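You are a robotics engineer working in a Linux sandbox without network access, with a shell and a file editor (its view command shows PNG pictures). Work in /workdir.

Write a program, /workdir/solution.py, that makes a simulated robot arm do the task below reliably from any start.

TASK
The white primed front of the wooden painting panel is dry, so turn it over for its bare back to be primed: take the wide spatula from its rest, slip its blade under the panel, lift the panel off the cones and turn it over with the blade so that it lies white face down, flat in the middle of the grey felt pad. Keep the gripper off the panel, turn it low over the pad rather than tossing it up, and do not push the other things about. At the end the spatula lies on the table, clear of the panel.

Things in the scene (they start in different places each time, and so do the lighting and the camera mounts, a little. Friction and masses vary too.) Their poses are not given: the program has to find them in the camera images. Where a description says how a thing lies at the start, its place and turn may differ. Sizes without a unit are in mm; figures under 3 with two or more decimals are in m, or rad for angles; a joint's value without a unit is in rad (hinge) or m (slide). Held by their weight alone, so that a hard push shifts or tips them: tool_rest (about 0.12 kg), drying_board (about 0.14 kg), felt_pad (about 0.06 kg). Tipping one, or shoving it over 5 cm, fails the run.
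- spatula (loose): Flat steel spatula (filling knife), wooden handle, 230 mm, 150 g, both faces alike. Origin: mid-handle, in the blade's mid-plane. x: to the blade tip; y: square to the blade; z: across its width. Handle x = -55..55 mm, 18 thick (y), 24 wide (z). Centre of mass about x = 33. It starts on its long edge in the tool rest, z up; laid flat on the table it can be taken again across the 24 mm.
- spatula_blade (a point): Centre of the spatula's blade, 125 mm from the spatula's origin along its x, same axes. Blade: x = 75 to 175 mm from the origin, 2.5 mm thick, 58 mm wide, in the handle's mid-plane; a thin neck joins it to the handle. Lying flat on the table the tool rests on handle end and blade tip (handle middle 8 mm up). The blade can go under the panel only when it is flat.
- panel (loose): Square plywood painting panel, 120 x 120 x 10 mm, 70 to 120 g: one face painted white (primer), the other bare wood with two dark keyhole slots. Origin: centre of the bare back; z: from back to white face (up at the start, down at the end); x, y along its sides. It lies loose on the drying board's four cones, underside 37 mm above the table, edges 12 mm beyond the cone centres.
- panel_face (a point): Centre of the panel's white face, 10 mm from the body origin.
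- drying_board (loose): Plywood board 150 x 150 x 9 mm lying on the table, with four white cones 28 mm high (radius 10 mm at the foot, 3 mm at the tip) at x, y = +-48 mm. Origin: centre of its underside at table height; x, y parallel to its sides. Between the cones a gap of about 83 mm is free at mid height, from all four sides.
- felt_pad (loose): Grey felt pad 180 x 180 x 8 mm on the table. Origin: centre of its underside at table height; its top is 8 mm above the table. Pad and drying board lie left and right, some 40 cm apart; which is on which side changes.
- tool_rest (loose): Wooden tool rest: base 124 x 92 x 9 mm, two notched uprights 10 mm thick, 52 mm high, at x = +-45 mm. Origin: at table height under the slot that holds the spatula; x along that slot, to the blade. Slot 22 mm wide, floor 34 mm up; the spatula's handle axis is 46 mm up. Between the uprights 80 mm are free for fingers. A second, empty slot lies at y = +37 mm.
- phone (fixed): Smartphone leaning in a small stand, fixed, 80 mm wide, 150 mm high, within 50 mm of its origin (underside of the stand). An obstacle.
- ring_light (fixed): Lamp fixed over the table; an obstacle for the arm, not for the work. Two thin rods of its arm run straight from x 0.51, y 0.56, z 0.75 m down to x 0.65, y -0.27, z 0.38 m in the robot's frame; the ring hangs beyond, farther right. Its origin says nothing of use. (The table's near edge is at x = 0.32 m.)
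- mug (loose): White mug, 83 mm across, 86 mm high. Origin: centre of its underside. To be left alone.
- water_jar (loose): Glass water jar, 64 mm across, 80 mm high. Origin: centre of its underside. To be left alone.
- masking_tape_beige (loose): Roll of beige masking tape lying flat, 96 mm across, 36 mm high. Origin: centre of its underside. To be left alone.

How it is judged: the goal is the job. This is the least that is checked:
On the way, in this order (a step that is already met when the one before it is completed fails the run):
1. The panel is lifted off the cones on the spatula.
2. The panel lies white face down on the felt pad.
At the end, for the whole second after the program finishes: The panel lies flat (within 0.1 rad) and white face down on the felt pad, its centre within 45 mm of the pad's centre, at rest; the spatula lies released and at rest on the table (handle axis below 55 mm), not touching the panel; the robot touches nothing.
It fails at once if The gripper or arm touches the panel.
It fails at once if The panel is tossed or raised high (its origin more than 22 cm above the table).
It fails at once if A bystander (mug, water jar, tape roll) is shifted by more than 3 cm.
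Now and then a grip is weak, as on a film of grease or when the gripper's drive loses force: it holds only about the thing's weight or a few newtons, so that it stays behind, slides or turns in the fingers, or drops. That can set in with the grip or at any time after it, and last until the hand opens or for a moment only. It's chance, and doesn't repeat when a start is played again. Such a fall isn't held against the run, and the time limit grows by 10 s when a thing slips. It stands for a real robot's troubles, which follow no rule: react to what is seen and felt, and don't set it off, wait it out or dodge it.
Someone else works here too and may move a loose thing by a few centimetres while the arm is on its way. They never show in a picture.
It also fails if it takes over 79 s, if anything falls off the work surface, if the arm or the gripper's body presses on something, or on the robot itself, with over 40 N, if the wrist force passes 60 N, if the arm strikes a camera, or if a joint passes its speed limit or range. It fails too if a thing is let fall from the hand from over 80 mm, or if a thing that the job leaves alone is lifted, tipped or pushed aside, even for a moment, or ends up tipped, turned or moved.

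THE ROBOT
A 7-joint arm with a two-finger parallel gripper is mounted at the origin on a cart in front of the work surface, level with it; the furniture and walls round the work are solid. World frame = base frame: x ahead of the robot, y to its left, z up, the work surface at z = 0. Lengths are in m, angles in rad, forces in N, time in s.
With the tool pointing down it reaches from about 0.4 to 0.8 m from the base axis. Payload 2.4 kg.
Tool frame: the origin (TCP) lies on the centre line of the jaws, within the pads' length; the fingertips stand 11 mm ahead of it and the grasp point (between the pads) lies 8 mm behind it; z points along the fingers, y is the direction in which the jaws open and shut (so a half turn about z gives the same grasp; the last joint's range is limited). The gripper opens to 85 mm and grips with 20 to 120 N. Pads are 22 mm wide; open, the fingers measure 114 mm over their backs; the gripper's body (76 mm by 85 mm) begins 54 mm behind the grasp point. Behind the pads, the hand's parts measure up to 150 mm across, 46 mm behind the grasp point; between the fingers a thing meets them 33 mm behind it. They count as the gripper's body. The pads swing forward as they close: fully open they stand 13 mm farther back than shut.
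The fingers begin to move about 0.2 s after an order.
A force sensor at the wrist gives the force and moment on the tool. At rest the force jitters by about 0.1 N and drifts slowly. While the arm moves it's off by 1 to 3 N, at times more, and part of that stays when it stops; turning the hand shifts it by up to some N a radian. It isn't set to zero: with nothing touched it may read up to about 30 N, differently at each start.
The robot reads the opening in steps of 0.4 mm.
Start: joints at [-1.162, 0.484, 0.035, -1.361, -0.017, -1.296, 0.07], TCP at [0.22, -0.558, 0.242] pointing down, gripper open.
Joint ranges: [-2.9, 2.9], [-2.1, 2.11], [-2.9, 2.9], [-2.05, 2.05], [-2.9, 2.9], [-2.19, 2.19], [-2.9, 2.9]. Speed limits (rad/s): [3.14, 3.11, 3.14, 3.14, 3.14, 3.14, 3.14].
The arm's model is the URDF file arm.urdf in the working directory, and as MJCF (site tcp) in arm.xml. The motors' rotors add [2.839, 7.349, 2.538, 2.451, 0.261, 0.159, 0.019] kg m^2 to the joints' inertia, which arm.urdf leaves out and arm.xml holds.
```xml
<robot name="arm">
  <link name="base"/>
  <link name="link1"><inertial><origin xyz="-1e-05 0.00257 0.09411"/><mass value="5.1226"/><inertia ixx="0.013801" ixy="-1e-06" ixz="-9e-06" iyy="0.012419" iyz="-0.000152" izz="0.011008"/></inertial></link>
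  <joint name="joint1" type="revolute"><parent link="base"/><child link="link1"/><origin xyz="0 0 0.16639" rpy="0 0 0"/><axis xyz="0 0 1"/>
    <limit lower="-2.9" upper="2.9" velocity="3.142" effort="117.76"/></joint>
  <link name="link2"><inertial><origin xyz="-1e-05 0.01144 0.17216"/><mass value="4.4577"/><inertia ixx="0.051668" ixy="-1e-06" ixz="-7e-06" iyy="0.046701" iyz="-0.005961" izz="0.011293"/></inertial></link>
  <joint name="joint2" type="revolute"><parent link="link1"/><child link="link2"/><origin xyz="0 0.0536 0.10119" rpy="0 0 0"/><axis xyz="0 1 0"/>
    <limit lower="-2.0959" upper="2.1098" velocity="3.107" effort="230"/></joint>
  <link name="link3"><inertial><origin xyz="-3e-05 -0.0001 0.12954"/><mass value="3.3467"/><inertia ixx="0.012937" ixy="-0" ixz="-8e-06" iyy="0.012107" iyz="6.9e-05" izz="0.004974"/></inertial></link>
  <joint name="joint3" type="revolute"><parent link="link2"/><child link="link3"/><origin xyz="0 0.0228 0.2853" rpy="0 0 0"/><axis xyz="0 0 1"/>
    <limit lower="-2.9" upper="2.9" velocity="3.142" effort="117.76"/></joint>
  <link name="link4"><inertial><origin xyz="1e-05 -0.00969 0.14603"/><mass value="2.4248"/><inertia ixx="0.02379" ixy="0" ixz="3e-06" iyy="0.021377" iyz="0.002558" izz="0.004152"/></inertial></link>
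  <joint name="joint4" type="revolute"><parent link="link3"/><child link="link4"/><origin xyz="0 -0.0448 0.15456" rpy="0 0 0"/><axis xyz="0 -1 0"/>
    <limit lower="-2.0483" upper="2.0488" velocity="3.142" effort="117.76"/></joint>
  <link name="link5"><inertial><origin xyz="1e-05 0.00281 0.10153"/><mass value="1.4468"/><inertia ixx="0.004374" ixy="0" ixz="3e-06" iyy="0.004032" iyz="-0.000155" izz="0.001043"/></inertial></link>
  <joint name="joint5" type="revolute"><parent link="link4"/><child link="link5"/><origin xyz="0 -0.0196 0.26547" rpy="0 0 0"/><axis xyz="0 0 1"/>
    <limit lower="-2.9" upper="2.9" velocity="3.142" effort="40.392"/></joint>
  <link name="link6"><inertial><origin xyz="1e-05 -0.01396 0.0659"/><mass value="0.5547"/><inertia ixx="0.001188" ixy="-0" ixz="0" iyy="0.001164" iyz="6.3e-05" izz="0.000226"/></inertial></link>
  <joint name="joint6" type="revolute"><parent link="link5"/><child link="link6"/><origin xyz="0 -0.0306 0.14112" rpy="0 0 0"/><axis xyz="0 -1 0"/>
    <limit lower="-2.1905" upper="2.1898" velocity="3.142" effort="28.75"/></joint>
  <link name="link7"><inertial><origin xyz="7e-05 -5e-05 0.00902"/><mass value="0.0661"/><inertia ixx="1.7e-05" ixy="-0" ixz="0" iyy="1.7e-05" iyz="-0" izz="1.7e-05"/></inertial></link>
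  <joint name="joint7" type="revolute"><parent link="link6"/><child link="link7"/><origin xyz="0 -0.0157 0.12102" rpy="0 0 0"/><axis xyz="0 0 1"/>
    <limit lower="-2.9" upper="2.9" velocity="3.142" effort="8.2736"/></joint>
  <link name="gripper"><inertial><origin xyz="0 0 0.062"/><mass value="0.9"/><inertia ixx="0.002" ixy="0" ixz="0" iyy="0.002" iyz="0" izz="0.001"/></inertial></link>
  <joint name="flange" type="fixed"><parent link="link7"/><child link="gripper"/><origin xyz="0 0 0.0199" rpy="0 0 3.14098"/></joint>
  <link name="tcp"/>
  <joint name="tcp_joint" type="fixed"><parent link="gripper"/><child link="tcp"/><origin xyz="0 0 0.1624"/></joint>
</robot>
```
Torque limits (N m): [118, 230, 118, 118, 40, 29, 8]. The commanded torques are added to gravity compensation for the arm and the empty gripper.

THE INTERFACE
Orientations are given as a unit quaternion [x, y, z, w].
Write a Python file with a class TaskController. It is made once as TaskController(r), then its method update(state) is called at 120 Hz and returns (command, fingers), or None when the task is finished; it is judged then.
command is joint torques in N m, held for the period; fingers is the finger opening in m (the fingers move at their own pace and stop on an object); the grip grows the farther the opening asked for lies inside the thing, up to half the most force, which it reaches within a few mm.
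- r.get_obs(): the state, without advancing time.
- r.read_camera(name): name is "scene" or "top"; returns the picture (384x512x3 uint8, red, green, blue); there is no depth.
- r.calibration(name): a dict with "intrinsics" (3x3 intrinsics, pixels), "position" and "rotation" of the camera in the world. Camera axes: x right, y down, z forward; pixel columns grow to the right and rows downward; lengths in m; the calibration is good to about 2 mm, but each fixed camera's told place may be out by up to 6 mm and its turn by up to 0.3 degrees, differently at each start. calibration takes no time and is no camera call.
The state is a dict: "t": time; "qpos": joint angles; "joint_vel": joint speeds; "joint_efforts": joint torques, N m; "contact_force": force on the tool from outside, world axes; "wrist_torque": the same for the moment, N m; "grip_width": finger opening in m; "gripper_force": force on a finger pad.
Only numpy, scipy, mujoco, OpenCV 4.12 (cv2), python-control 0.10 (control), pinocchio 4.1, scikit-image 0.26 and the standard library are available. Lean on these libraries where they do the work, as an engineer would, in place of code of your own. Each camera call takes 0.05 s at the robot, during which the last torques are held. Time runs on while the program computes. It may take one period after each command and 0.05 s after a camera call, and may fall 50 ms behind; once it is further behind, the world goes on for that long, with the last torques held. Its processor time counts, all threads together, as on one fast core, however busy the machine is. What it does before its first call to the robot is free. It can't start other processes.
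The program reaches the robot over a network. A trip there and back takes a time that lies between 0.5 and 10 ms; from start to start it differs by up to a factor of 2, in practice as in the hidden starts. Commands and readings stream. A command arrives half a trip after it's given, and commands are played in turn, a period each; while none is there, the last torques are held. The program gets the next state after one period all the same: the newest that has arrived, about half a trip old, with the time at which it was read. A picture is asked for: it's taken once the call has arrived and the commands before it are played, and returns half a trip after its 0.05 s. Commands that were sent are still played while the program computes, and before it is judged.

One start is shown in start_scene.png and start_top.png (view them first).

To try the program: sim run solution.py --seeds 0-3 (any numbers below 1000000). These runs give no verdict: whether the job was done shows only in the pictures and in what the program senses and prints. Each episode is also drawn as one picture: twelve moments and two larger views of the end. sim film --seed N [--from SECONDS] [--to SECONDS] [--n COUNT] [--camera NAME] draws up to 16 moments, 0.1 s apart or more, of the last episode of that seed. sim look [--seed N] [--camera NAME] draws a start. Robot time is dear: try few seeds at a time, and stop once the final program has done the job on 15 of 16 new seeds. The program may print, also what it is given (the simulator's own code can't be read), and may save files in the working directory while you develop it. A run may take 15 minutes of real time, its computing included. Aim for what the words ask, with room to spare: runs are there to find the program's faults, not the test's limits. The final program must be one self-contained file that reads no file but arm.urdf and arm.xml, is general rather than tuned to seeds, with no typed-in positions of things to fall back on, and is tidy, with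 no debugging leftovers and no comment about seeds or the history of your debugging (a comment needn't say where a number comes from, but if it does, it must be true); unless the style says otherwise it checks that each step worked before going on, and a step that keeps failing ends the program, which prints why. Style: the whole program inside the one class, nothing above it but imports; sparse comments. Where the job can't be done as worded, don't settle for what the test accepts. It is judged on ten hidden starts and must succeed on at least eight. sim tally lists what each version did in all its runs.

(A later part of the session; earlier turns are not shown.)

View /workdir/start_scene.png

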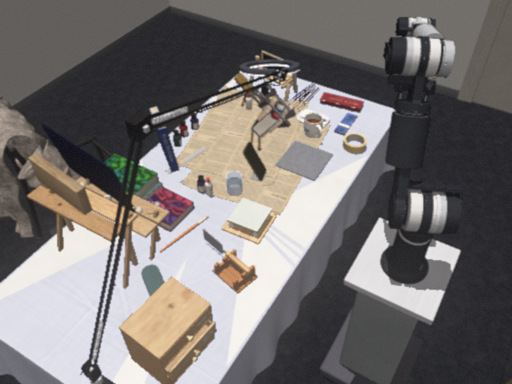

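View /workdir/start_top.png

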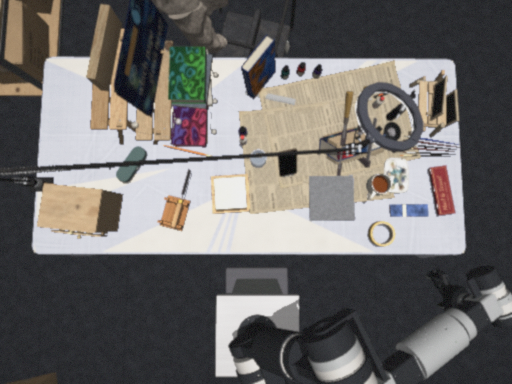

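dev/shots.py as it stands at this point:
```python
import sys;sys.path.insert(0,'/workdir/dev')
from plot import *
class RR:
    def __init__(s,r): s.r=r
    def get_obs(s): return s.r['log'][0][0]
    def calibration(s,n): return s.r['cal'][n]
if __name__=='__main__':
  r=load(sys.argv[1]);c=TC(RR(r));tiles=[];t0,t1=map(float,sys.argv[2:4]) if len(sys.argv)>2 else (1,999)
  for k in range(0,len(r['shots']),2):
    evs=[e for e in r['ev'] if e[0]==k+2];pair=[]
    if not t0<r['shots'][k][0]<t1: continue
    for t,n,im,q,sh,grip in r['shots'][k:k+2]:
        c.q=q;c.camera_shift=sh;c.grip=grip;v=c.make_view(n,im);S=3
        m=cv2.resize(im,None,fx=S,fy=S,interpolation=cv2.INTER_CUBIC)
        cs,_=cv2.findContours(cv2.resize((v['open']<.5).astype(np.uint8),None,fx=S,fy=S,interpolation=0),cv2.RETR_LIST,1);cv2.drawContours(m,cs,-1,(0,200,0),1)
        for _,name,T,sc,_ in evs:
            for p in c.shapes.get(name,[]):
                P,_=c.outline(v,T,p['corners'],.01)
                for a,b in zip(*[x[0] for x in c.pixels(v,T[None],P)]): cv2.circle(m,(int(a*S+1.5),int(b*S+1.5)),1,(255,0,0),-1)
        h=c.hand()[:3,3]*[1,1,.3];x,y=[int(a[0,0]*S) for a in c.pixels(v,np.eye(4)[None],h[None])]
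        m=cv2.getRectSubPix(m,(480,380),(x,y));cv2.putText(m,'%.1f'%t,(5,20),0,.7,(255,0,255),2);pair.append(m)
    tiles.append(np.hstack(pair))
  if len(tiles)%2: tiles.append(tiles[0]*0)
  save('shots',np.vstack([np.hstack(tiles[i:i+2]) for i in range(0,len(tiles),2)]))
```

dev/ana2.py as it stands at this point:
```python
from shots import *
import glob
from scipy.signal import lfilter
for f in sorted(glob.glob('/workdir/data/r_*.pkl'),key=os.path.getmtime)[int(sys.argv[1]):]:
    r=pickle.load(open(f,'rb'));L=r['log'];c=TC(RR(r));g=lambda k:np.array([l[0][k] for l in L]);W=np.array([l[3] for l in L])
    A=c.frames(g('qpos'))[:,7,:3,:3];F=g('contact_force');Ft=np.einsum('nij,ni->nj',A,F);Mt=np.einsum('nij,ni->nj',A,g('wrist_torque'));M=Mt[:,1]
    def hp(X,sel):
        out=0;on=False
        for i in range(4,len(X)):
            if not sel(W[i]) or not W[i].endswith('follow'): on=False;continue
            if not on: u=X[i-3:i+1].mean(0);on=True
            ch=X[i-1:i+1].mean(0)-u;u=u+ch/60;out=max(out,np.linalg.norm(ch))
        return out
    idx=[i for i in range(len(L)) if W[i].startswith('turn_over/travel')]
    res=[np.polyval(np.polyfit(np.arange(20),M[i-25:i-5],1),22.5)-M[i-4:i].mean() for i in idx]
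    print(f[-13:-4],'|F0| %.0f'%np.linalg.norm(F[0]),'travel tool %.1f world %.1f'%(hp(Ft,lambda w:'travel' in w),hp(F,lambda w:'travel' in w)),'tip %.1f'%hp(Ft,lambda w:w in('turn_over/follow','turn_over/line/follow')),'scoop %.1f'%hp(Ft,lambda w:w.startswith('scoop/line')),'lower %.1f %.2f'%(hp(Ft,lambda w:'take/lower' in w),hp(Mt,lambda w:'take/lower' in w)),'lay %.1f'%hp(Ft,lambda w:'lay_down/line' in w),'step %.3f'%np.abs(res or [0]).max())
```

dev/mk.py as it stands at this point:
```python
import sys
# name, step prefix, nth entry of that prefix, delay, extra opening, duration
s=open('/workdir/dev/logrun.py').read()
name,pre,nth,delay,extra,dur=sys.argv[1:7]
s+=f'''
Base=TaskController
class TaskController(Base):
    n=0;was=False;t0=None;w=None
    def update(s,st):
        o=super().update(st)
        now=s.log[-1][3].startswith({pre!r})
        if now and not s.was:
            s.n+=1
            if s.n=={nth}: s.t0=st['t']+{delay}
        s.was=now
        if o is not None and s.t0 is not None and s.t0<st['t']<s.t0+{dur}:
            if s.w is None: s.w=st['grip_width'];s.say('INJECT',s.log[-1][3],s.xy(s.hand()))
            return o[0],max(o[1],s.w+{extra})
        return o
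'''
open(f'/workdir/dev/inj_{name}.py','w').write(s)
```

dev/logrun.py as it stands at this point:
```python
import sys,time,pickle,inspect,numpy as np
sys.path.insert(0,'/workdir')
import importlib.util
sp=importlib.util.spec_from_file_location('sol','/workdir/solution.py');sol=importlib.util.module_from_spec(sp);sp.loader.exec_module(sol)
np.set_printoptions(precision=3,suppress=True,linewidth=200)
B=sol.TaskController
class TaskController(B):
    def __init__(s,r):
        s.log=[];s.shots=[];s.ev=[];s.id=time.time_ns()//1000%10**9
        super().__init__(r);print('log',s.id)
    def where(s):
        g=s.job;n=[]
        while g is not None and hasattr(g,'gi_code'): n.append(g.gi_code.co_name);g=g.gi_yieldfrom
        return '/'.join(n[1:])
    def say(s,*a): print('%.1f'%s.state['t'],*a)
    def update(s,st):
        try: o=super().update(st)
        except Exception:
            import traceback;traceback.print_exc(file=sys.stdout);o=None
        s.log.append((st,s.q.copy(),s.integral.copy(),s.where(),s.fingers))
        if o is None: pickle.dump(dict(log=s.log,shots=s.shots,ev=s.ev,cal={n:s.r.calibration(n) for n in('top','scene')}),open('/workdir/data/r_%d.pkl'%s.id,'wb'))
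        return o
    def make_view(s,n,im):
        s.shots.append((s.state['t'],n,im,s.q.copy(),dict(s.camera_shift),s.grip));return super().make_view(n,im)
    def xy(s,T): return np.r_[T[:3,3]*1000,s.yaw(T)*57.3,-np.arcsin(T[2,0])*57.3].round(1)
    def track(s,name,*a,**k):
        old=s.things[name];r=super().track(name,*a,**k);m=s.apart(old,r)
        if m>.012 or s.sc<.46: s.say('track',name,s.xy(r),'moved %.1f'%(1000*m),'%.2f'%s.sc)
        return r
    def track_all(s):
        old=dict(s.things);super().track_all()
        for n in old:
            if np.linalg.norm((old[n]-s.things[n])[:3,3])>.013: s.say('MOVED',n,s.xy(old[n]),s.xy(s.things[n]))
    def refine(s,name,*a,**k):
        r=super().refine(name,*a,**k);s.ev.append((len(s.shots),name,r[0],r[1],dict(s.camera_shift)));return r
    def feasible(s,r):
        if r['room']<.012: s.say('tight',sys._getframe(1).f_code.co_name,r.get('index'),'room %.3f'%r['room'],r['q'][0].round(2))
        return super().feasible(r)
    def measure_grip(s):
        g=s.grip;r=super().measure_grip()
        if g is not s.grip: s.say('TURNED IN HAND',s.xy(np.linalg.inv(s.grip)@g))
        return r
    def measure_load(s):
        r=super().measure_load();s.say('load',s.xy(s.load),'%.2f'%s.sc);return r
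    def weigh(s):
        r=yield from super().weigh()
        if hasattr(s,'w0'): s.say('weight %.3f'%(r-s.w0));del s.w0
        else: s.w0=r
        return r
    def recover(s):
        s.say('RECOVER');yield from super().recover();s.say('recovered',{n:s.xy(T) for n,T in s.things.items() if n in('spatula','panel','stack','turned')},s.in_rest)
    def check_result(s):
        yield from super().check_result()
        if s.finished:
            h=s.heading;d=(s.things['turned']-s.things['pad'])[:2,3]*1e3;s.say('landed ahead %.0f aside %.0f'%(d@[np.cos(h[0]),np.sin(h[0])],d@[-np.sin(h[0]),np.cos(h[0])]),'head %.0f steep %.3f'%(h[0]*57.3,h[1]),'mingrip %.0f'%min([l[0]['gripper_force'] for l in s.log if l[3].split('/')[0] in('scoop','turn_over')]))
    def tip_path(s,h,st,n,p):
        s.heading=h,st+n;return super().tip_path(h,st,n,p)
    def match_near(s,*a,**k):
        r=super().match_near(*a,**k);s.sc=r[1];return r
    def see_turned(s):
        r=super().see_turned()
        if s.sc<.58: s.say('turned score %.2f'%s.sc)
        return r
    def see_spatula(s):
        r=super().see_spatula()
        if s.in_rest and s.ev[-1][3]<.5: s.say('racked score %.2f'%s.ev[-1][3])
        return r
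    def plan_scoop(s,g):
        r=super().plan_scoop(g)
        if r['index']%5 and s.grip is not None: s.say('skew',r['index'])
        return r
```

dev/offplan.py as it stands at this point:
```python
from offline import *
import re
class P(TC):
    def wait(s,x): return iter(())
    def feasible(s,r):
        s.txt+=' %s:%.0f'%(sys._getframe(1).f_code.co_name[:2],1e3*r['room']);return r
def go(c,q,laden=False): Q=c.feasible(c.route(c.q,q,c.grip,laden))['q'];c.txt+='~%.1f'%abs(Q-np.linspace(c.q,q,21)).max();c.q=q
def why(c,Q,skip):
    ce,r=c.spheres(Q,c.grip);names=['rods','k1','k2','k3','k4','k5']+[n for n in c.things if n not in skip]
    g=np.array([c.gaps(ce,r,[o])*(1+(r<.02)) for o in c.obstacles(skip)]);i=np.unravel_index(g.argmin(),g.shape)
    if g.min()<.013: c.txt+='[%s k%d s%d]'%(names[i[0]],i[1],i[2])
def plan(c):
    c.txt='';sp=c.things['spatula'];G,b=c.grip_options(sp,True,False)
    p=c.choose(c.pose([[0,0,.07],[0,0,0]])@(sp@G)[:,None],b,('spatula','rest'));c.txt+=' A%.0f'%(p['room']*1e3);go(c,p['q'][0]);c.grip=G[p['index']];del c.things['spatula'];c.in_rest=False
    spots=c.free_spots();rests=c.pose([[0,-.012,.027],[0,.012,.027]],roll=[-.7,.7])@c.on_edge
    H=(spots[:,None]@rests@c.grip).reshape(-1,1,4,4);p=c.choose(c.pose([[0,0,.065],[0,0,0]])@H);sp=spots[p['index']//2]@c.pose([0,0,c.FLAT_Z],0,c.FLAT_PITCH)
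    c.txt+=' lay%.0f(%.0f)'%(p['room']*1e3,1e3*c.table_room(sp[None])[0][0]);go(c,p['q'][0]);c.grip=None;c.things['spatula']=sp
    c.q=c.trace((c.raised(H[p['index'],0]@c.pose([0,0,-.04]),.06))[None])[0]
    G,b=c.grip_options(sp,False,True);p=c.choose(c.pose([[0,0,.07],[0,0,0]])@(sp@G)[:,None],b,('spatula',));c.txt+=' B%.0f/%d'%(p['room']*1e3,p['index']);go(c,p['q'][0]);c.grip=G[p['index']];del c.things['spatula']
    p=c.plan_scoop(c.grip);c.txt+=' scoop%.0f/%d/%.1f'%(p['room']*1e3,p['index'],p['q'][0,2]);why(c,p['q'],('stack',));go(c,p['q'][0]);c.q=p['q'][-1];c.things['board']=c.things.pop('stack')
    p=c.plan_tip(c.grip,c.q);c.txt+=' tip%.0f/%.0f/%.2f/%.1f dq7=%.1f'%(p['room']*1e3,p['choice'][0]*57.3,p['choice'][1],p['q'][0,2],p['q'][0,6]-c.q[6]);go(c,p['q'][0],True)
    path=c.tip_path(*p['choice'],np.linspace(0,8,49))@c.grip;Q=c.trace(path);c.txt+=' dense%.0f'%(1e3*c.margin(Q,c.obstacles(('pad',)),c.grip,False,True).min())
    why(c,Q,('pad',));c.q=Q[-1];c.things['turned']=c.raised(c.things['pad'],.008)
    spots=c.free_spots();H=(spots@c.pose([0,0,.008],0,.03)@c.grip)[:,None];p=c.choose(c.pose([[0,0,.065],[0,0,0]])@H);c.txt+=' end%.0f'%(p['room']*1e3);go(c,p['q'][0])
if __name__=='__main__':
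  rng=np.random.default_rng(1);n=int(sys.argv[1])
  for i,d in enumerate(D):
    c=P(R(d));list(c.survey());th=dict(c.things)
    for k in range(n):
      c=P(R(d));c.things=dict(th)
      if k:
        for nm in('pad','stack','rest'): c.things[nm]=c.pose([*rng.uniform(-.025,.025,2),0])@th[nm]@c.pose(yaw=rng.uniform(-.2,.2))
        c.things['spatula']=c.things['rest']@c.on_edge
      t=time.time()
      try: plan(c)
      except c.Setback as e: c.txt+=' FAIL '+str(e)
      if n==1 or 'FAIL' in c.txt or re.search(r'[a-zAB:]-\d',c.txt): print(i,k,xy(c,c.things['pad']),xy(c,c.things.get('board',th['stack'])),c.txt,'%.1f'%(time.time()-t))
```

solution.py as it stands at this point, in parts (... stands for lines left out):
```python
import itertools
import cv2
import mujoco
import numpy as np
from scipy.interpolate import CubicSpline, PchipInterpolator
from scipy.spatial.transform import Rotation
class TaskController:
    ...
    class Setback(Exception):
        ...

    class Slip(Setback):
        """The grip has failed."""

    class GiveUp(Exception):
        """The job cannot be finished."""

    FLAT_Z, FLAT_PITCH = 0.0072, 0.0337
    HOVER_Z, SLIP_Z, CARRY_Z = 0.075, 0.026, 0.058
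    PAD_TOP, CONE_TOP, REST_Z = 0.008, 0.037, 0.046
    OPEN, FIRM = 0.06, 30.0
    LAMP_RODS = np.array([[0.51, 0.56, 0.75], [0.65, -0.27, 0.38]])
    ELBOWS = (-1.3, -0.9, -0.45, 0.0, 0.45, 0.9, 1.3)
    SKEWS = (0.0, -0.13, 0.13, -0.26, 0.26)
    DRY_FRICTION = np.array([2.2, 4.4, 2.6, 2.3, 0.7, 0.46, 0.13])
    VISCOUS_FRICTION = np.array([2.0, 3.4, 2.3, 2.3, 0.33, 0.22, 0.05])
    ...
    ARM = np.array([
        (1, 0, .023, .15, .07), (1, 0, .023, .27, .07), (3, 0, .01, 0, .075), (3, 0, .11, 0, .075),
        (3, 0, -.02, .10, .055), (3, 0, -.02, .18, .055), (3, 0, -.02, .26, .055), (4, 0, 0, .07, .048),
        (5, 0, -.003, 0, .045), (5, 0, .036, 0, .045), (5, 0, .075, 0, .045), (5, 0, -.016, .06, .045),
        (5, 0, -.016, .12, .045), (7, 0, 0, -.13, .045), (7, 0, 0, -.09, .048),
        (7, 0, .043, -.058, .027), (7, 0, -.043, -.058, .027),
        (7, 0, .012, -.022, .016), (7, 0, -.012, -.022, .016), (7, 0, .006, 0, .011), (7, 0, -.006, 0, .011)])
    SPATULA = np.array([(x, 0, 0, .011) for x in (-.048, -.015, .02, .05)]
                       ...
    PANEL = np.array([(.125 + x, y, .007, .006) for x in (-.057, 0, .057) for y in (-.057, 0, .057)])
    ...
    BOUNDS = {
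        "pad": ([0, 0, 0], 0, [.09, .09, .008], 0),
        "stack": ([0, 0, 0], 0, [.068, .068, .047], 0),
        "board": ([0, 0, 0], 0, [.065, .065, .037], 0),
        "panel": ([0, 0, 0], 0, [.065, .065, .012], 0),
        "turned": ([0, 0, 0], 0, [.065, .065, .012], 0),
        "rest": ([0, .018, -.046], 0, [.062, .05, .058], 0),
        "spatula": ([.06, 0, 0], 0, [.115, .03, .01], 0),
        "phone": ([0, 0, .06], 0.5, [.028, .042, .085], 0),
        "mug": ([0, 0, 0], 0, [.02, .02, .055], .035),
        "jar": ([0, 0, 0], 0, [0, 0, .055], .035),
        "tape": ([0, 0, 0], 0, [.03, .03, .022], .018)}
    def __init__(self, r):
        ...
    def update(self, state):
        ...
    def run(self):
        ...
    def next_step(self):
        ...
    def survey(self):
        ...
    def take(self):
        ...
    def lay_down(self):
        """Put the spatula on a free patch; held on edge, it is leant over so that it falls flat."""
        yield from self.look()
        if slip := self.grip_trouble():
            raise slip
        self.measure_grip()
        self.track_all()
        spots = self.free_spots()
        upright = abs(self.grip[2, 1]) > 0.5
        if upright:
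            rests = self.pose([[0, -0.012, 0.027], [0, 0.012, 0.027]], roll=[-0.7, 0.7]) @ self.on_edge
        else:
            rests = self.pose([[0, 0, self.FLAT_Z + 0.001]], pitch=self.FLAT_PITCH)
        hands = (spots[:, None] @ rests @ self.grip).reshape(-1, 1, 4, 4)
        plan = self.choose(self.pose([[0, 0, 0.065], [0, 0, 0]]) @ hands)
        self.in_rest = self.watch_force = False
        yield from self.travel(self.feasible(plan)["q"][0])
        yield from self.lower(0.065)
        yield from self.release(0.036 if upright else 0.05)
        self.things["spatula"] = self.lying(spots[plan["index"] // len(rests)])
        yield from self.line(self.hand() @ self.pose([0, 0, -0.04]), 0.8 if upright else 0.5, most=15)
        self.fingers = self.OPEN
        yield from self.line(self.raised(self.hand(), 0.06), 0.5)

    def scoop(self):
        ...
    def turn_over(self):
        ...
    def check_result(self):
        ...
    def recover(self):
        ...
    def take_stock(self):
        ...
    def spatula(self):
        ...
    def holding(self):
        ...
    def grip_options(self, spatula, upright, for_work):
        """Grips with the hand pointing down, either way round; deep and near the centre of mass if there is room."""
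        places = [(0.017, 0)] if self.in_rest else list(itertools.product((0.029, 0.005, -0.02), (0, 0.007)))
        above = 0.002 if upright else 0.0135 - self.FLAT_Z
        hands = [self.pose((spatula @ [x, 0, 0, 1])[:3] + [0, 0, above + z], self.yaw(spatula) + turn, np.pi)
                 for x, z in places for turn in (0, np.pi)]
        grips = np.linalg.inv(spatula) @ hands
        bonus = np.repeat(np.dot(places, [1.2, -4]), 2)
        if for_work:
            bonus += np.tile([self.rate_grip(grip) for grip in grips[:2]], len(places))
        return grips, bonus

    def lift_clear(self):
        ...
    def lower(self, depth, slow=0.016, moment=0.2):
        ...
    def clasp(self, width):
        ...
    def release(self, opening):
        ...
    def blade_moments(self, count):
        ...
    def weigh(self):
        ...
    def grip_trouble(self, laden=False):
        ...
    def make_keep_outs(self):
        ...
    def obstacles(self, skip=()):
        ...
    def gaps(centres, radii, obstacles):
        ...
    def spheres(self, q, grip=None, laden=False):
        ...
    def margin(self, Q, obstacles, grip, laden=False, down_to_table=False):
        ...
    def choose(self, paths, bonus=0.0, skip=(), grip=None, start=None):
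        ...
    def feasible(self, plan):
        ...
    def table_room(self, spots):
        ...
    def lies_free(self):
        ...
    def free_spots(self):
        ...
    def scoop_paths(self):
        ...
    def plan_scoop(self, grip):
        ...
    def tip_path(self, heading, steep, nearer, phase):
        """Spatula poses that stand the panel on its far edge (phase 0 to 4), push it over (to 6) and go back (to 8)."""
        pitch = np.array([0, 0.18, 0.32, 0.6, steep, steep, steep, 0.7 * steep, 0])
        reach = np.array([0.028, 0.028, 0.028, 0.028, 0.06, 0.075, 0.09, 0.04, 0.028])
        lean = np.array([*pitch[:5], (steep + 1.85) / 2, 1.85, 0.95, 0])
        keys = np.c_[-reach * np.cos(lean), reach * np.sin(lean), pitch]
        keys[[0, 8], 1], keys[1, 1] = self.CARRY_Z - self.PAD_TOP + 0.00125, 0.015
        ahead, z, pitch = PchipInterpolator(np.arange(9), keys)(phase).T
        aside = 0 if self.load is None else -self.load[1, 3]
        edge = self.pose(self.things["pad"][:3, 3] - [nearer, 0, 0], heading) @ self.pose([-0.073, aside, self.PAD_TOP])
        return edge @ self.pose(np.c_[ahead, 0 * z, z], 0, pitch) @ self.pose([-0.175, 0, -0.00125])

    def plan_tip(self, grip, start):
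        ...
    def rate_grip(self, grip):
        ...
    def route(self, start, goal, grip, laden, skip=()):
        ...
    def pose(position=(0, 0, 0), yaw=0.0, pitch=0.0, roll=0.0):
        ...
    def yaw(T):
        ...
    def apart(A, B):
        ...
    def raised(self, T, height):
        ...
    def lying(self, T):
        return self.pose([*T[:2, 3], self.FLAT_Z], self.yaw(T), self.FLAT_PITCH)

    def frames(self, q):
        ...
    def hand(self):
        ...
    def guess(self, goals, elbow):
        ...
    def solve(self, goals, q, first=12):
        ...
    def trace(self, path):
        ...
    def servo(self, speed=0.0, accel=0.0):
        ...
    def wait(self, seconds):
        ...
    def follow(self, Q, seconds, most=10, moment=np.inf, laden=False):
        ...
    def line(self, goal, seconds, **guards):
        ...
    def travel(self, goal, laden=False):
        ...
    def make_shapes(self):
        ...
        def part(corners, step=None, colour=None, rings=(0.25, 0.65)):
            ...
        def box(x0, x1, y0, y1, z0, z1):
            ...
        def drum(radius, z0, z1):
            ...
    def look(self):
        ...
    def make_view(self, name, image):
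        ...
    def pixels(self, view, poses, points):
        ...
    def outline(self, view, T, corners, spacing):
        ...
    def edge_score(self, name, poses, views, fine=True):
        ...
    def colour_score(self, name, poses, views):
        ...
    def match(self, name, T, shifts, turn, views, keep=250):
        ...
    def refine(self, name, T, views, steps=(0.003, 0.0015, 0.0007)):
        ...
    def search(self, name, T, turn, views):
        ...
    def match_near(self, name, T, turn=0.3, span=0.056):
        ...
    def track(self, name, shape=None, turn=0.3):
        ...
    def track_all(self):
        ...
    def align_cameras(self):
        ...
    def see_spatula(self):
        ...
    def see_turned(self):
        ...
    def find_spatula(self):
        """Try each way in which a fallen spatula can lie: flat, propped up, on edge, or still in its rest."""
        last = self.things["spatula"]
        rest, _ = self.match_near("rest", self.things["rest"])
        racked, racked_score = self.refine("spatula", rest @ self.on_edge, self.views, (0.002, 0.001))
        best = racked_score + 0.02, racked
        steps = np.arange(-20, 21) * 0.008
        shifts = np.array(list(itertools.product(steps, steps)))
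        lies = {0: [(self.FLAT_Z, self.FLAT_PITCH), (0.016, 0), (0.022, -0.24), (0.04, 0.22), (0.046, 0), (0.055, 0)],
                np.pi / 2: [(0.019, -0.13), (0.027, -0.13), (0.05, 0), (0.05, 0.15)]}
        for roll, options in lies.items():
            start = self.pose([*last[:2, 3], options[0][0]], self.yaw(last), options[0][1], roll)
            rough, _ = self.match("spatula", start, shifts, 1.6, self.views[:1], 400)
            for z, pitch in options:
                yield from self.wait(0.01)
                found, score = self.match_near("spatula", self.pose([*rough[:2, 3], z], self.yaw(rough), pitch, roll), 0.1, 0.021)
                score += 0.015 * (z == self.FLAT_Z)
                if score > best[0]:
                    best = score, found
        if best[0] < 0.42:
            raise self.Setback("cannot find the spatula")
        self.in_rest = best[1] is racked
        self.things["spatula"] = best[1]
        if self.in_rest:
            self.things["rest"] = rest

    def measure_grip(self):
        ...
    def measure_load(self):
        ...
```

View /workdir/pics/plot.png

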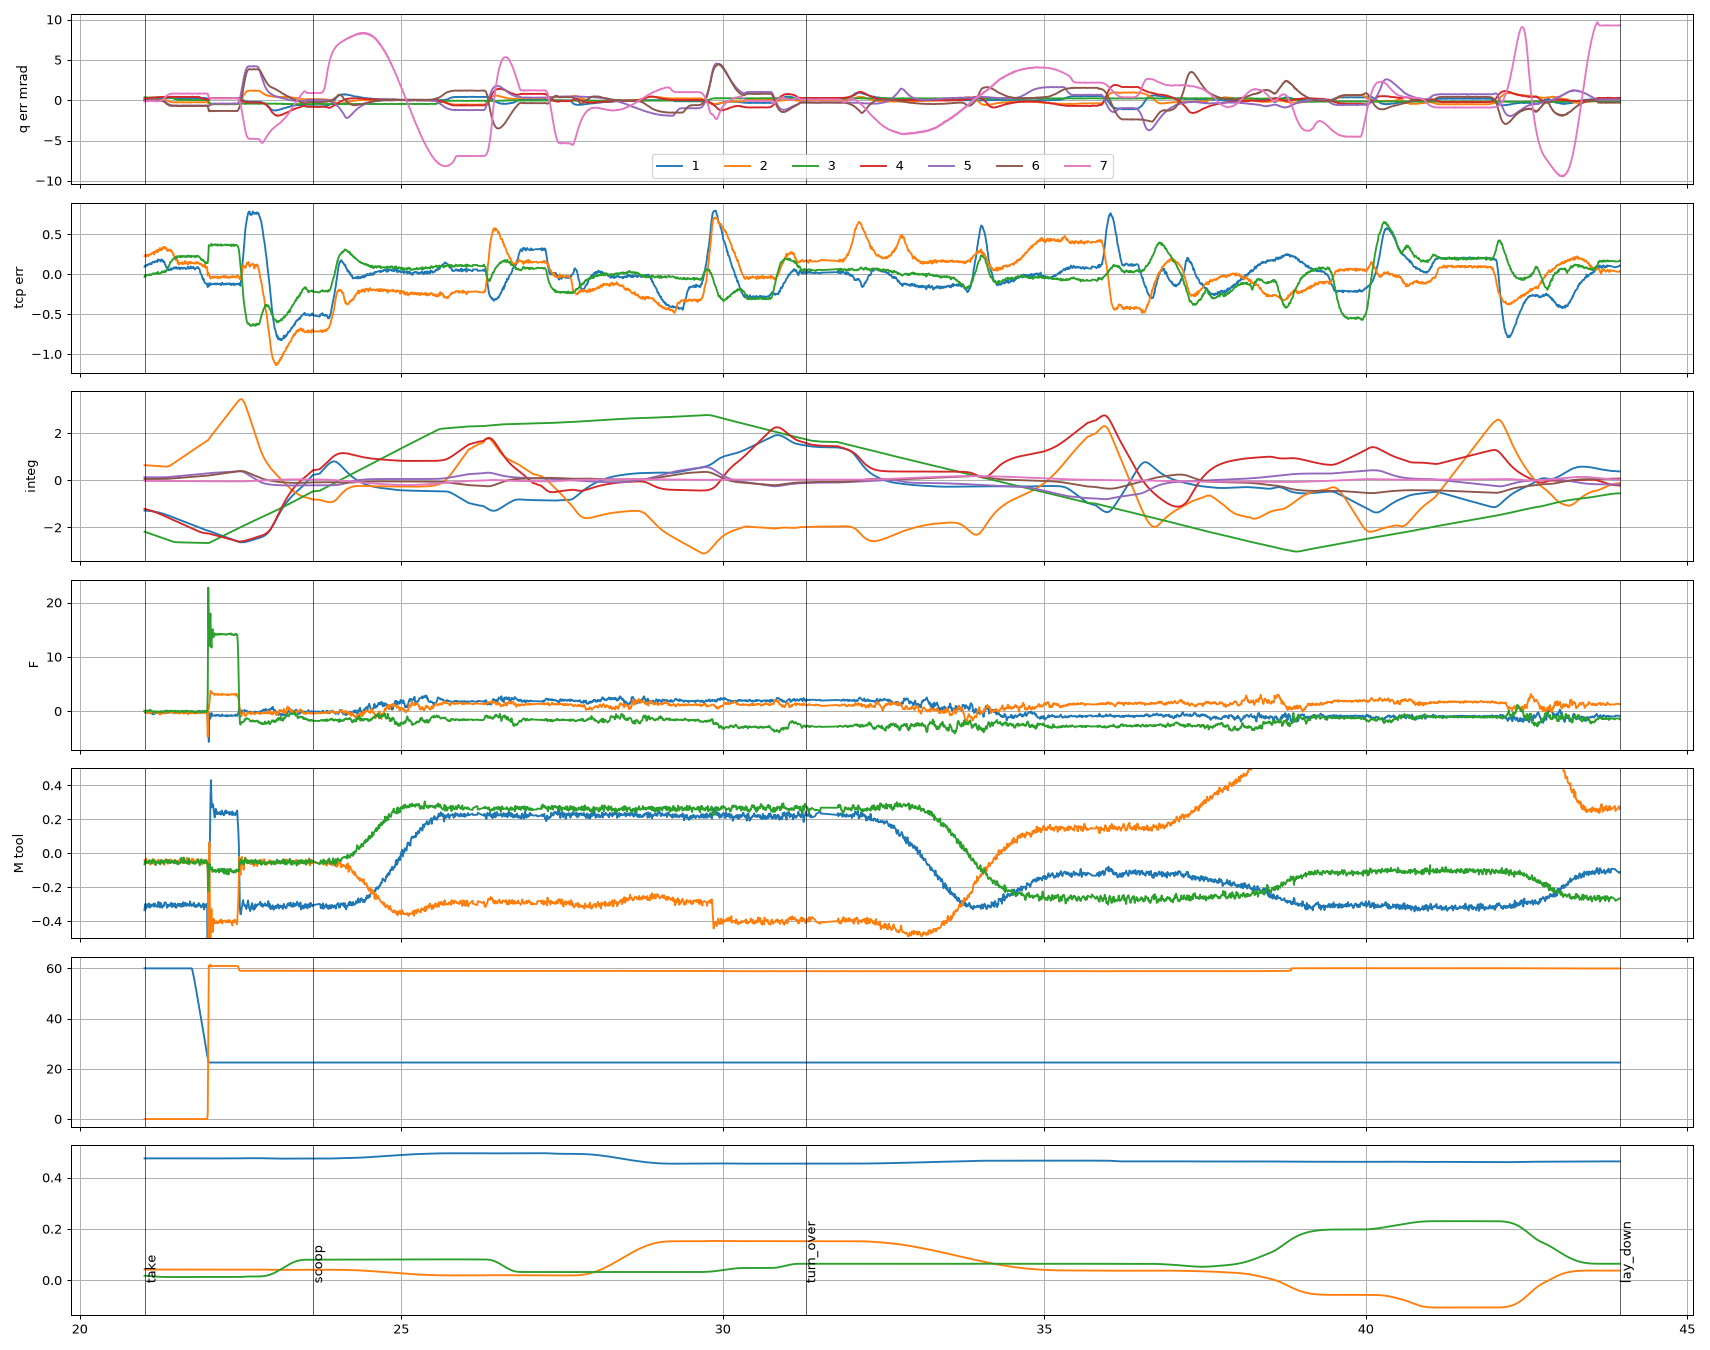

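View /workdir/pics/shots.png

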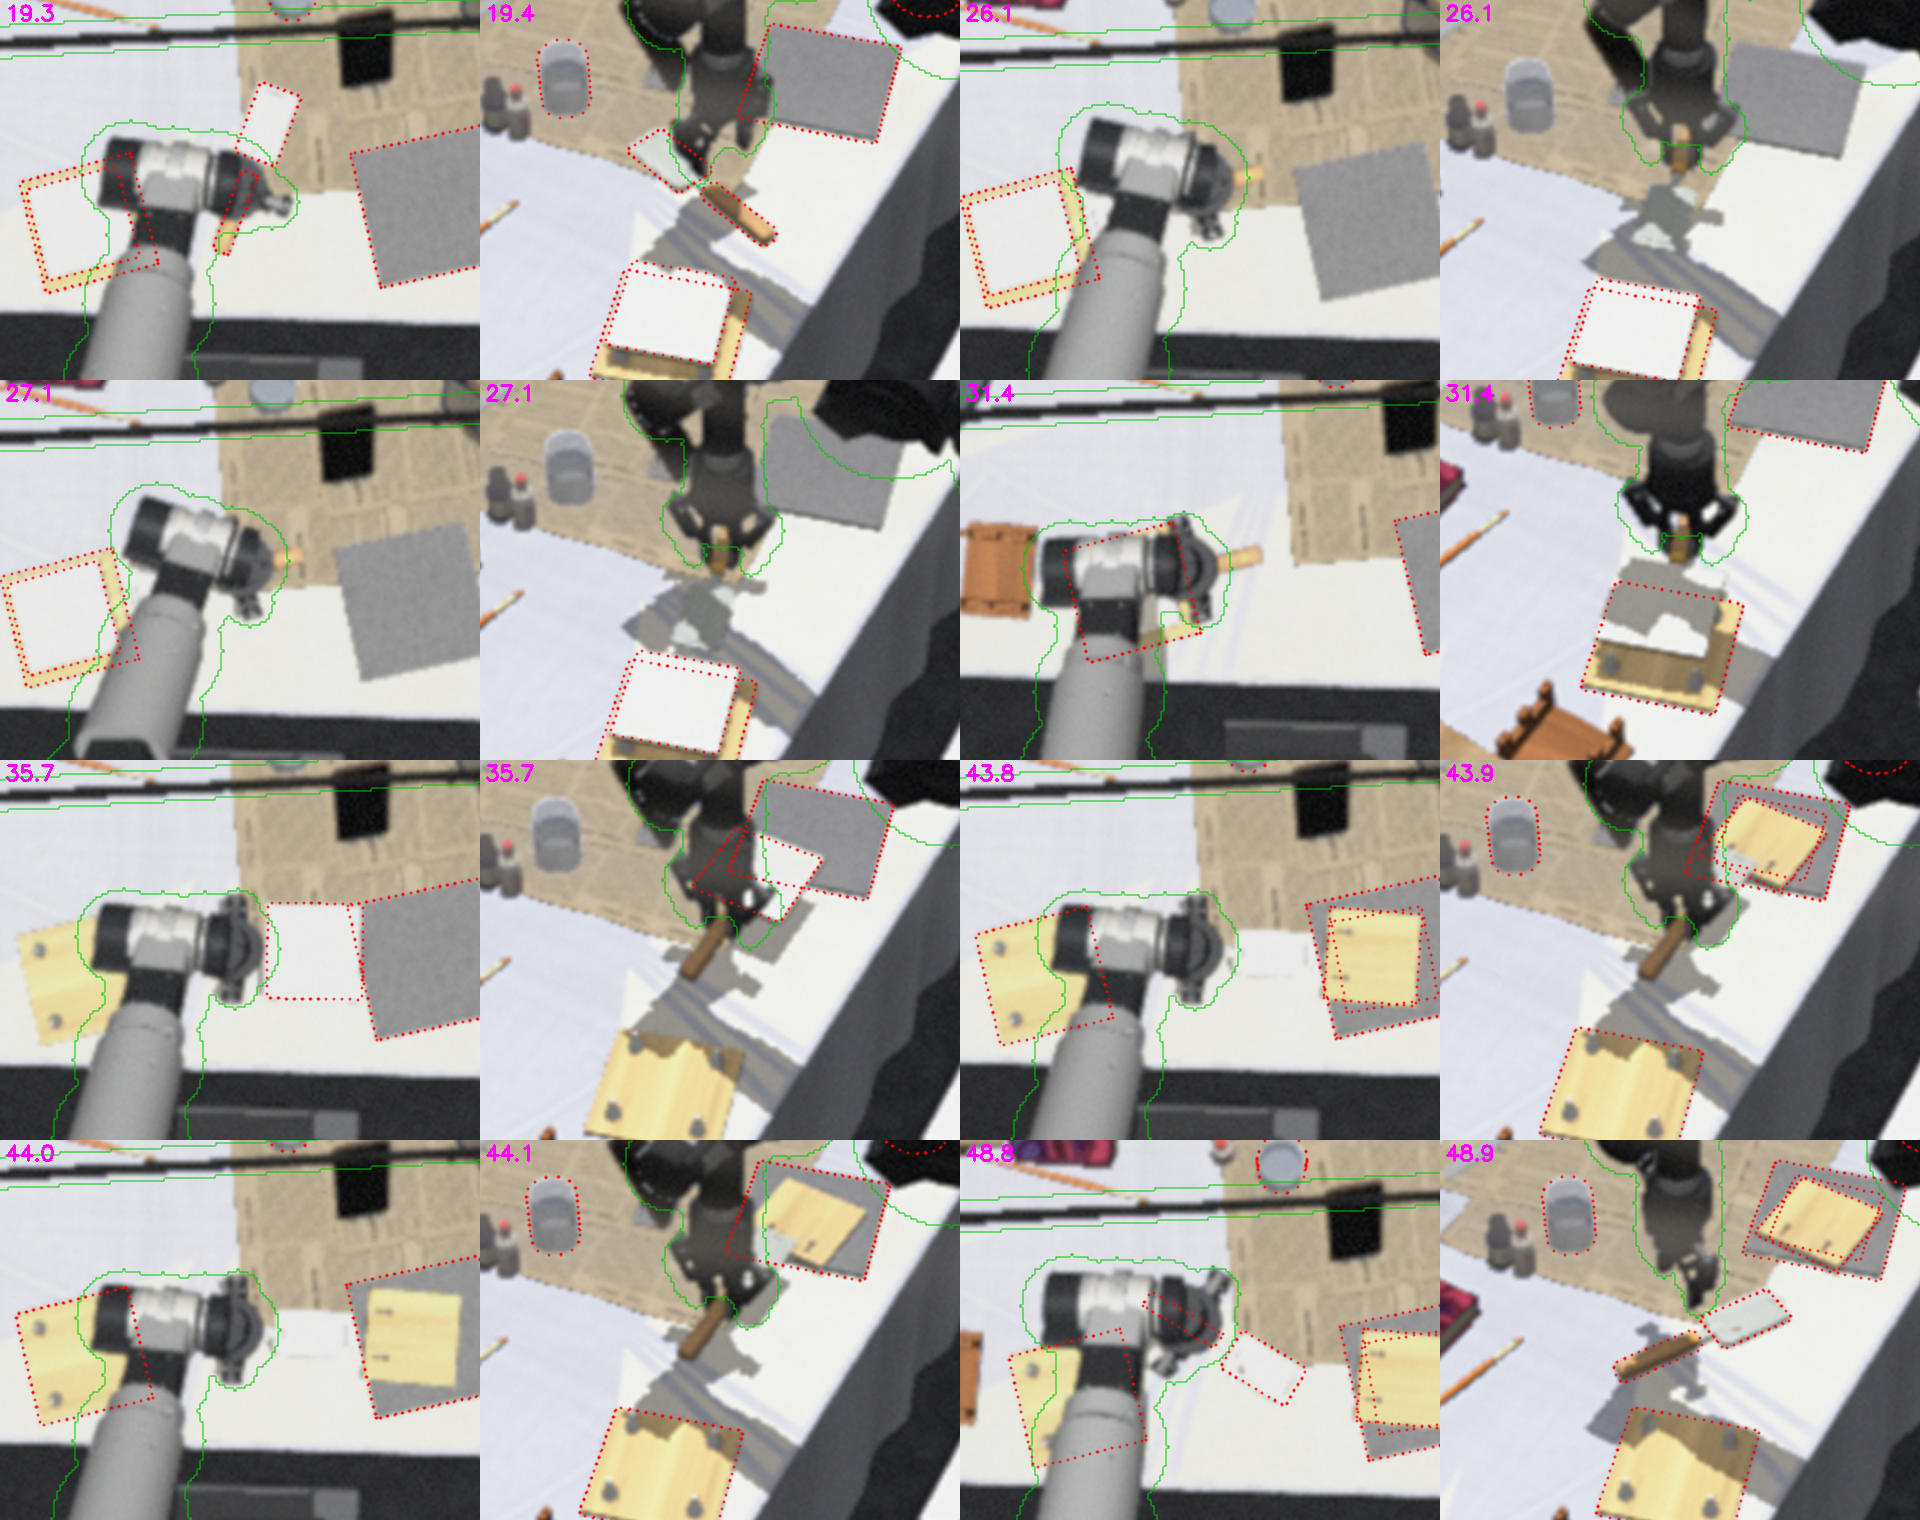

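```bash
cd /workdir/dev; cat > ana3.py <<'E'
from shots import *
import glob
for f in sorted(glob.glob('/workdir/data/r_*.pkl'),key=os.path.getmtime)[int(sys.argv[1]):]:
    r=pickle.load(open(f,'rb'));L=r['log'];c=TC(RR(r));W=[l[3] for l in L]
    w=[i for i,x in enumerate(W) if x.startswith('scoop/weigh')]
    if not w: continue
    w=np.array(w);k=np.argmax(np.diff(w)>1);idx=np.arange(w[0],w[k+1]+15)
    A=c.frames(np.array([L[i][0]['qpos'] for i in idx]))[:,7];M=np.einsum('nij,ni->nj',A[:,:3,:3],np.array([L[i][0]['wrist_torque'] for i in idx]))[:,1]
    st=[abs(M[i:i+8].mean()-M[i-8:i].mean()) for i in range(8,len(M)-8)];i=np.argmax(st)+8
    print(f[-13:-4],'rise at contact %.1f of %.1f'%(1e3*(A[i,2,3]-A[0,2,3]),1e3*(A[-1,2,3]-A[0,2,3])),'z0 %.1f'%(1e3*A[0,2,3]),'%.3f'%max(st))
E
python ana3.py 2
```

```text
376945570 rise at contact 3.9 of 15.6 z0 32.4 0.083
376842964 rise at contact 3.6 of 15.6 z0 32.4 0.073
376971601 rise at contact 3.0 of 15.5 z0 32.4 0.114
376844618 rise at contact 4.7 of 15.6 z0 32.4 0.072
494284610 rise at contact 3.3 of 15.7 z0 32.4 0.043
496705302 rise at contact 3.0 of 15.7 z0 32.2 0.085
954787437 rise at contact 3.0 of 15.9 z0 32.1 0.100
254239618 rise at contact 3.1 of 15.6 z0 32.4 0.059
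477292944 rise at contact 2.6 of 15.5 z0 32.4 0.061
448152375 rise at contact 2.2 of 15.6 z0 32.4 0.115
448152362 rise at contact 2.7 of 15.5 z0 32.4 0.113
448152336 rise at contact 2.5 of 15.5 z0 32.4 0.101
448152595 rise at contact 2.8 of 15.8 z0 32.2 0.079
597962864 rise at contact 2.4 of 15.5 z0 32.4 0.076
587697661 rise at contact 3.3 of 15.8 z0 32.2 0.096
826736111 rise at contact 3.9 of 15.5 z0 32.4 0.057
/r_835716 rise at contact 3.1 of 15.6 z0 32.3 0.053
234807866 rise at contact 2.7 of 15.8 z0 32.2 0.132
705695797 rise at contact 2.7 of 15.7 z0 32.2 0.128
835734258 rise at contact 2.7 of 15.7 z0 32.2 0.102
```

```bash
cd /workdir; python - <<'E'
s=open('solution.py').read()
def rep(a,b):
    global s
    assert s.count(a)==1,a
    s=s.replace(a,b)
rep("    FLAT_Z, FLAT_PITCH = 0.0072, 0.0337\n    HOVER_Z, SLIP_Z, CARRY_Z = 0.075, 0.026, 0.058","    FLAT_Z, SLIP_Z, CARRY_Z, HOVER_Z = 0.0085, 0.025, 0.058, 0.075")
rep("self.FLAT_Z + 0.001]], pitch=self.FLAT_PITCH)","self.FLAT_Z + 0.001]])")
rep("0.0135 - self.FLAT_Z","0.004")
rep("self.yaw(T), self.FLAT_PITCH)","self.yaw(T))")
rep("(self.FLAT_Z, self.FLAT_PITCH), (0.016, 0)","(self.FLAT_Z, 0), (0.0165, 0)")
rep("[-0.073, aside","[-0.061, aside")
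assert 'FLAT_PITCH' not in s
open('solution.py','w').write(s)
s=open('dev/logrun.py').read()
s=s.replace("if o is None: pickle","if o is None or (st['t']>78.5 and not hasattr(s,'dumped') and not setattr(s,'dumped',1)): pickle")
open('dev/logrun.py','w').write(s)
E
sed -i 's/,0,c.FLAT_PITCH)/)/' dev/offplan.py; (cd dev; python mk.py I scoop/weigh 2 0.15 0.004 0.6); sim run dev/inj_I.py --seeds 20;  sim run dev/logrun.py --seeds 21-26 | grep -v drawn; cd dev; python ana3.py -7; python ana2.py -7
```

```text
seed 20: ran (67.05 s, 3.4 s of it while the program computed)
  peaks (forces smoothed over 0.04 s; joint_speed as a share of its limit): {'wrist_N': 29.19, 'joint_speed': 0.63}; upsets: ['felt_pad was moved 26 mm at 2.8 s']
  printed:
    log 417999824
    9.2 MOVED pad [491.  244.1   0.   11.6  -0. ] [470.7 261.3   0.   11.   -0. ]
    27.5 INJECT scoop/weigh/weigh/wait [ 459.4 -100.9   46.   -91.    -0. ]
    27.5 weight 0.084
    scoop: the grip has gone weak
    27.9 RECOVER
    32.6 recovered {'spatula': array([ 475.4, -130.9,    8.5, -178.7,   -0. ]), 'stack': array([ 457.7, -195.9,    0. ,   -1. ,   -0. ])} False
    32.8 track spatula [ 475.4 -130.9    8.5 -178.7   -0. ] moved 0.0 0.45
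    32.8 tight take 2 room -0.077 [-0.21  0.4   0.   -1.94 -0.   -0.81 -0.24]
    take: no posture leaves enough room
    32.8 RECOVER
    35.6 recovered {'spatula': array([461.7, -80.2,   8.5,  92.3,  -0. ]), 'stack': array([ 456.7, -196.9,    0. ,   -0.1,   -0. ])} False
    38.3 track spatula [462.5 -53.    8.5  82.9  -0. ] moved 35.4 0.48
    39.1 track spatula [462.5 -50.    8.5  82.   -0. ] moved 3.8 0.44
    48.1 track spatula [505.3 -29.6   8.5  68.7  -0. ] moved 13.4 0.48
    scoop: lost sight of the stack
    59.1 RECOVER
    65.2 turned score 0.22
    Stopped: the panel is off the cones and the blade, where the blade cannot get under it
seed 20 drawn, picture: /workdir/pics/film_49_20.png
1 run
seed 21: ran (48.58 s, 2.98 s of it while the program computed)
  peaks (forces smoothed over 0.04 s; joint_speed as a share of its limit): {'wrist_N': 18.64, 'joint_speed': 0.63}
  printed:
    log 629854081
    27.6 weight 0.090
    33.5 load [124.    0.    1.2  90.    0. ] 0.48
    Done: the panel lies bare side up, 14 mm from the pad's centre.
    46.8 landed ahead 5 aside -13 head 100 steep 1.150 mingrip 59
seed 22: ran (47.98 s, 2.71 s of it while the program computed)
  peaks (forces smoothed over 0.04 s; joint_speed as a share of its limit): {'wrist_N': 18.12, 'joint_speed': 0.63}
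  printed:
    log 629854214
    16.0 track spatula [487.5  -2.5   8.5 137.8  -0. ] moved 16.4 0.53
    27.8 weight 0.079
    32.6 load [122.   -9.9   1.3 -90.7   0. ] 0.60
    40.6 turned score 0.54
    46.1 turned score 0.56
    Done: the panel lies bare side up, 2 mm from the pad's centre.
    46.1 landed ahead 2 aside 1 head 273 steep 1.150 mingrip 59
seed 23: ran (63.1 s, 3.63 s of it while the program computed)
  peaks (forces smoothed over 0.04 s; joint_speed as a share of its limit): {'wrist_N': 17.49, 'joint_speed': 0.63}; upsets: ['felt_pad was moved 27 mm at 2.2 s']
  printed:
    log 629853694
    take: the grip is weak, gripping again
    take: the grip is weak, gripping again
    12.3 MOVED pad [ 446.6 -243.1    0.     5.    -0. ] [ 468.4 -225.8    0.     5.    -0. ]
    23.5 track spatula [545.  -19.8   8.5 161.8  -0. ] moved 1.4 0.44
    scoop: the grip has gone weak
    28.3 RECOVER
    31.3 recovered {'stack': array([471.1, 181.9,   0. ,   1.8,  -0. ]), 'spatula': array([529.1, -41.7,   8.5, 141.2,  -0. ])} False
    32.8 track spatula [527.1 -42.7   8.5 144.   -0. ] moved 0.0 0.45
    42.7 weight 0.093
    47.9 load [124.   -0.    1.2 -90.    0. ] 0.48
    Done: the panel lies bare side up, 6 mm from the pad's centre.
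    61.1 landed ahead -5 aside -4 head 275 steep 1.150 mingrip 13
seed 24: ran (87.77 s, 6.42 s of it while the program computed)
  peaks (forces smoothed over 0.04 s; joint_speed as a share of its limit): {'wrist_N': 21.85, 'joint_speed': 0.62}; upsets: ['felt_pad was moved 35 mm at 3.2 s']
  printed:
    log 629854272
    9.5 MOVED pad [464.6 164.6   0.   -0.3  -0. ] [432.6 150.6   0.   -0.6  -0. ]
    23.1 track stack [ 407.9 -288.7    0.    -4.6   -0. ] moved 0.0 0.44
    23.1 TURNED IN HAND [-10.    0.    7.    0.  -48.7]
    scoop: the spatula has turned in the fingers
    23.1 RECOVER
    24.1 recovered {'stack': array([ 407.9, -288.7,    0. ,   -4.6,   -0. ])} False
    24.4 tight travel None room 0.002 [ 0.61  0.68 -0.9  -1.83  0.65 -0.96  1.07]
    28.8 track spatula [ 504.3  -55.2    8.5 -117.8   -0. ] moved 46.6 0.45
    35.9 track stack [ 407.9 -288.7    0.    -4.6   -0. ] moved 1.4 0.44
    35.9 TURNED IN HAND [-10.    0.    7.   -0.  -48.7]
    scoop: the spatula has turned in the fingers
    35.9 RECOVER
    36.9 recovered {'stack': array([ 407.9, -288.7,    0. ,   -4.6,   -0. ])} False
    37.2 tight travel None room 0.002 [ 0.6   0.69 -0.9  -1.82  0.65 -0.96  1.08]
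    42.0 track spatula [ 504.3  -53.7    8.5 -121.8   -0. ] moved 44.9 0.45
    49.2 track stack [ 407.9 -288.7    0.    -4.6   -0. ] moved 1.4 0.44
    49.2 TURNED IN HAND [ -5.    0.   -0.    0.  -54.4]
    scoop: the spatula has turned in the fingers
    49.2 RECOVER
    50.2 recovered {'stack': array([ 407.9, -288.7,    0. ,   -4.6,   -0. ])} False
    50.5 tight travel None room 0.002 [ 0.6   0.71 -0.9  -1.83  0.68 -0.95  1.05]
    54.8 track spatula [ 488.   -47.4    8.5 -113.6   -0. ] moved 56.5 0.42
    take: the grip has gone weak
    59.9 RECOVER
    recover: the spatula has dropped
    60.5 RECOVER
    64.8 recovered {'spatula': array([ 479.7,  -46.9,    8.5, -110.6,   -0. ]), 'stack': array([ 407.9, -288.7,    0. ,   -4.6,   -0. ])} False
    73.1 track stack [ 407.9 -288.7    0.    -4.6   -0. ] moved 1.0 0.44
    73.1 TURNED IN HAND [ -0.    0.    7.    0.  -54.4]
    scoop: the spatula has turned in the fingers
    73.1 RECOVER
    74.1 recovered {'stack': array([ 407.9, -288.7,    0. ,   -4.6,   -0. ])} False
    74.3 tight travel None room 0.002 [ 0.61  0.68 -0.9  -1.83  0.65 -0.95  1.07]
    78.9 track spatula [ 505.7  -53.8    8.5 -118.4   -0. ] moved 44.1 0.44
    85.9 track stack [ 407.9 -288.7    0.    -4.6   -0. ] moved 0.0 0.44
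    85.9 TURNED IN HAND [ -5.    0.   -0.   -0.  -54.4]
    scoop: the spatula has turned in the fingers
    Stopped: scoop keeps failing
seed 25: ran (47.25 s, 2.15 s of it while the program computed)
  peaks (forces smoothed over 0.04 s; joint_speed as a share of its limit): {'wrist_N': 18.1, 'joint_speed': 0.62}
  printed:
    log 777959324
    29.0 weight 0.078
    32.1 load [124.    0.    1.2  -0.    0. ] 0.40
    45.5 track spatula [439.  -39.5   8.5  14.1  -0. ] moved 2.2 0.42
    Done: the panel lies bare side up, 3 mm from the pad's centre.
    45.5 landed ahead 1 aside 3 head 81 steep 1.150 mingrip 59
seed 26: ran (49.7 s, 1.84 s of it while the program computed)
  peaks (forces smoothed over 0.04 s; joint_speed as a share of its limit): {'wrist_N': 17.49, 'joint_speed': 0.63}
  printed:
    log 793622717
    16.4 track spatula [438.5  23.2   8.5  -2.1  -0. ] moved 12.2 0.60
    28.7 weight 0.096
    33.6 load [110.6 -11.2   1.2 -91.6   0. ] 0.58
    Done: the panel lies bare side up, 13 mm from the pad's centre.
    48.0 landed ahead -13 aside -2 head 262 steep 1.150 mingrip 59
6 run
417999824 rise at contact 10.2 of 16.6 z0 29.1 0.084
629854081 rise at contact 10.5 of 16.7 z0 29.1 0.085
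629854214 rise at contact 11.1 of 16.6 z0 29.0 0.078
629853694 rise at contact 11.2 of 16.6 z0 29.1 0.092
777959324 rise at contact 10.4 of 16.8 z0 29.0 0.068
793622717 rise at contact 10.6 of 16.7 z0 29.0 0.120
417999824 |F0| 6 travel tool 7.6 world 5.0 tip 0.0 scoop 3.4 lower 0.7 0.03 lay 2.4 step 0.000
629854081 |F0| 4 travel tool 5.3 world 3.3 tip 3.2 scoop 1.5 lower 0.8 0.03 lay 2.0 step 0.036
629854214 |F0| 11 travel tool 4.7 world 3.4 tip 6.3 scoop 1.2 lower 0.6 0.03 lay 1.9 step 0.027
629853694 |F0| 8 travel tool 10.6 world 6.1 tip 3.4 scoop 1.6 lower 0.7 0.02 lay 2.2 step 0.030
777959324 |F0| 4 travel tool 4.5 world 4.1 tip 2.5 scoop 1.2 lower 0.7 0.02 lay 2.5 step 0.037
793622717 |F0| 4 travel tool 3.7 world 3.4 tip 2.6 scoop 1.7 lower 0.9 0.03 lay 2.3 step 0.033
629854272 |F0| 3 travel tool 3.6 world 3.6 tip 0.0 scoop 0.0 lower 0.8 0.03 lay 2.5 step 0.000
```

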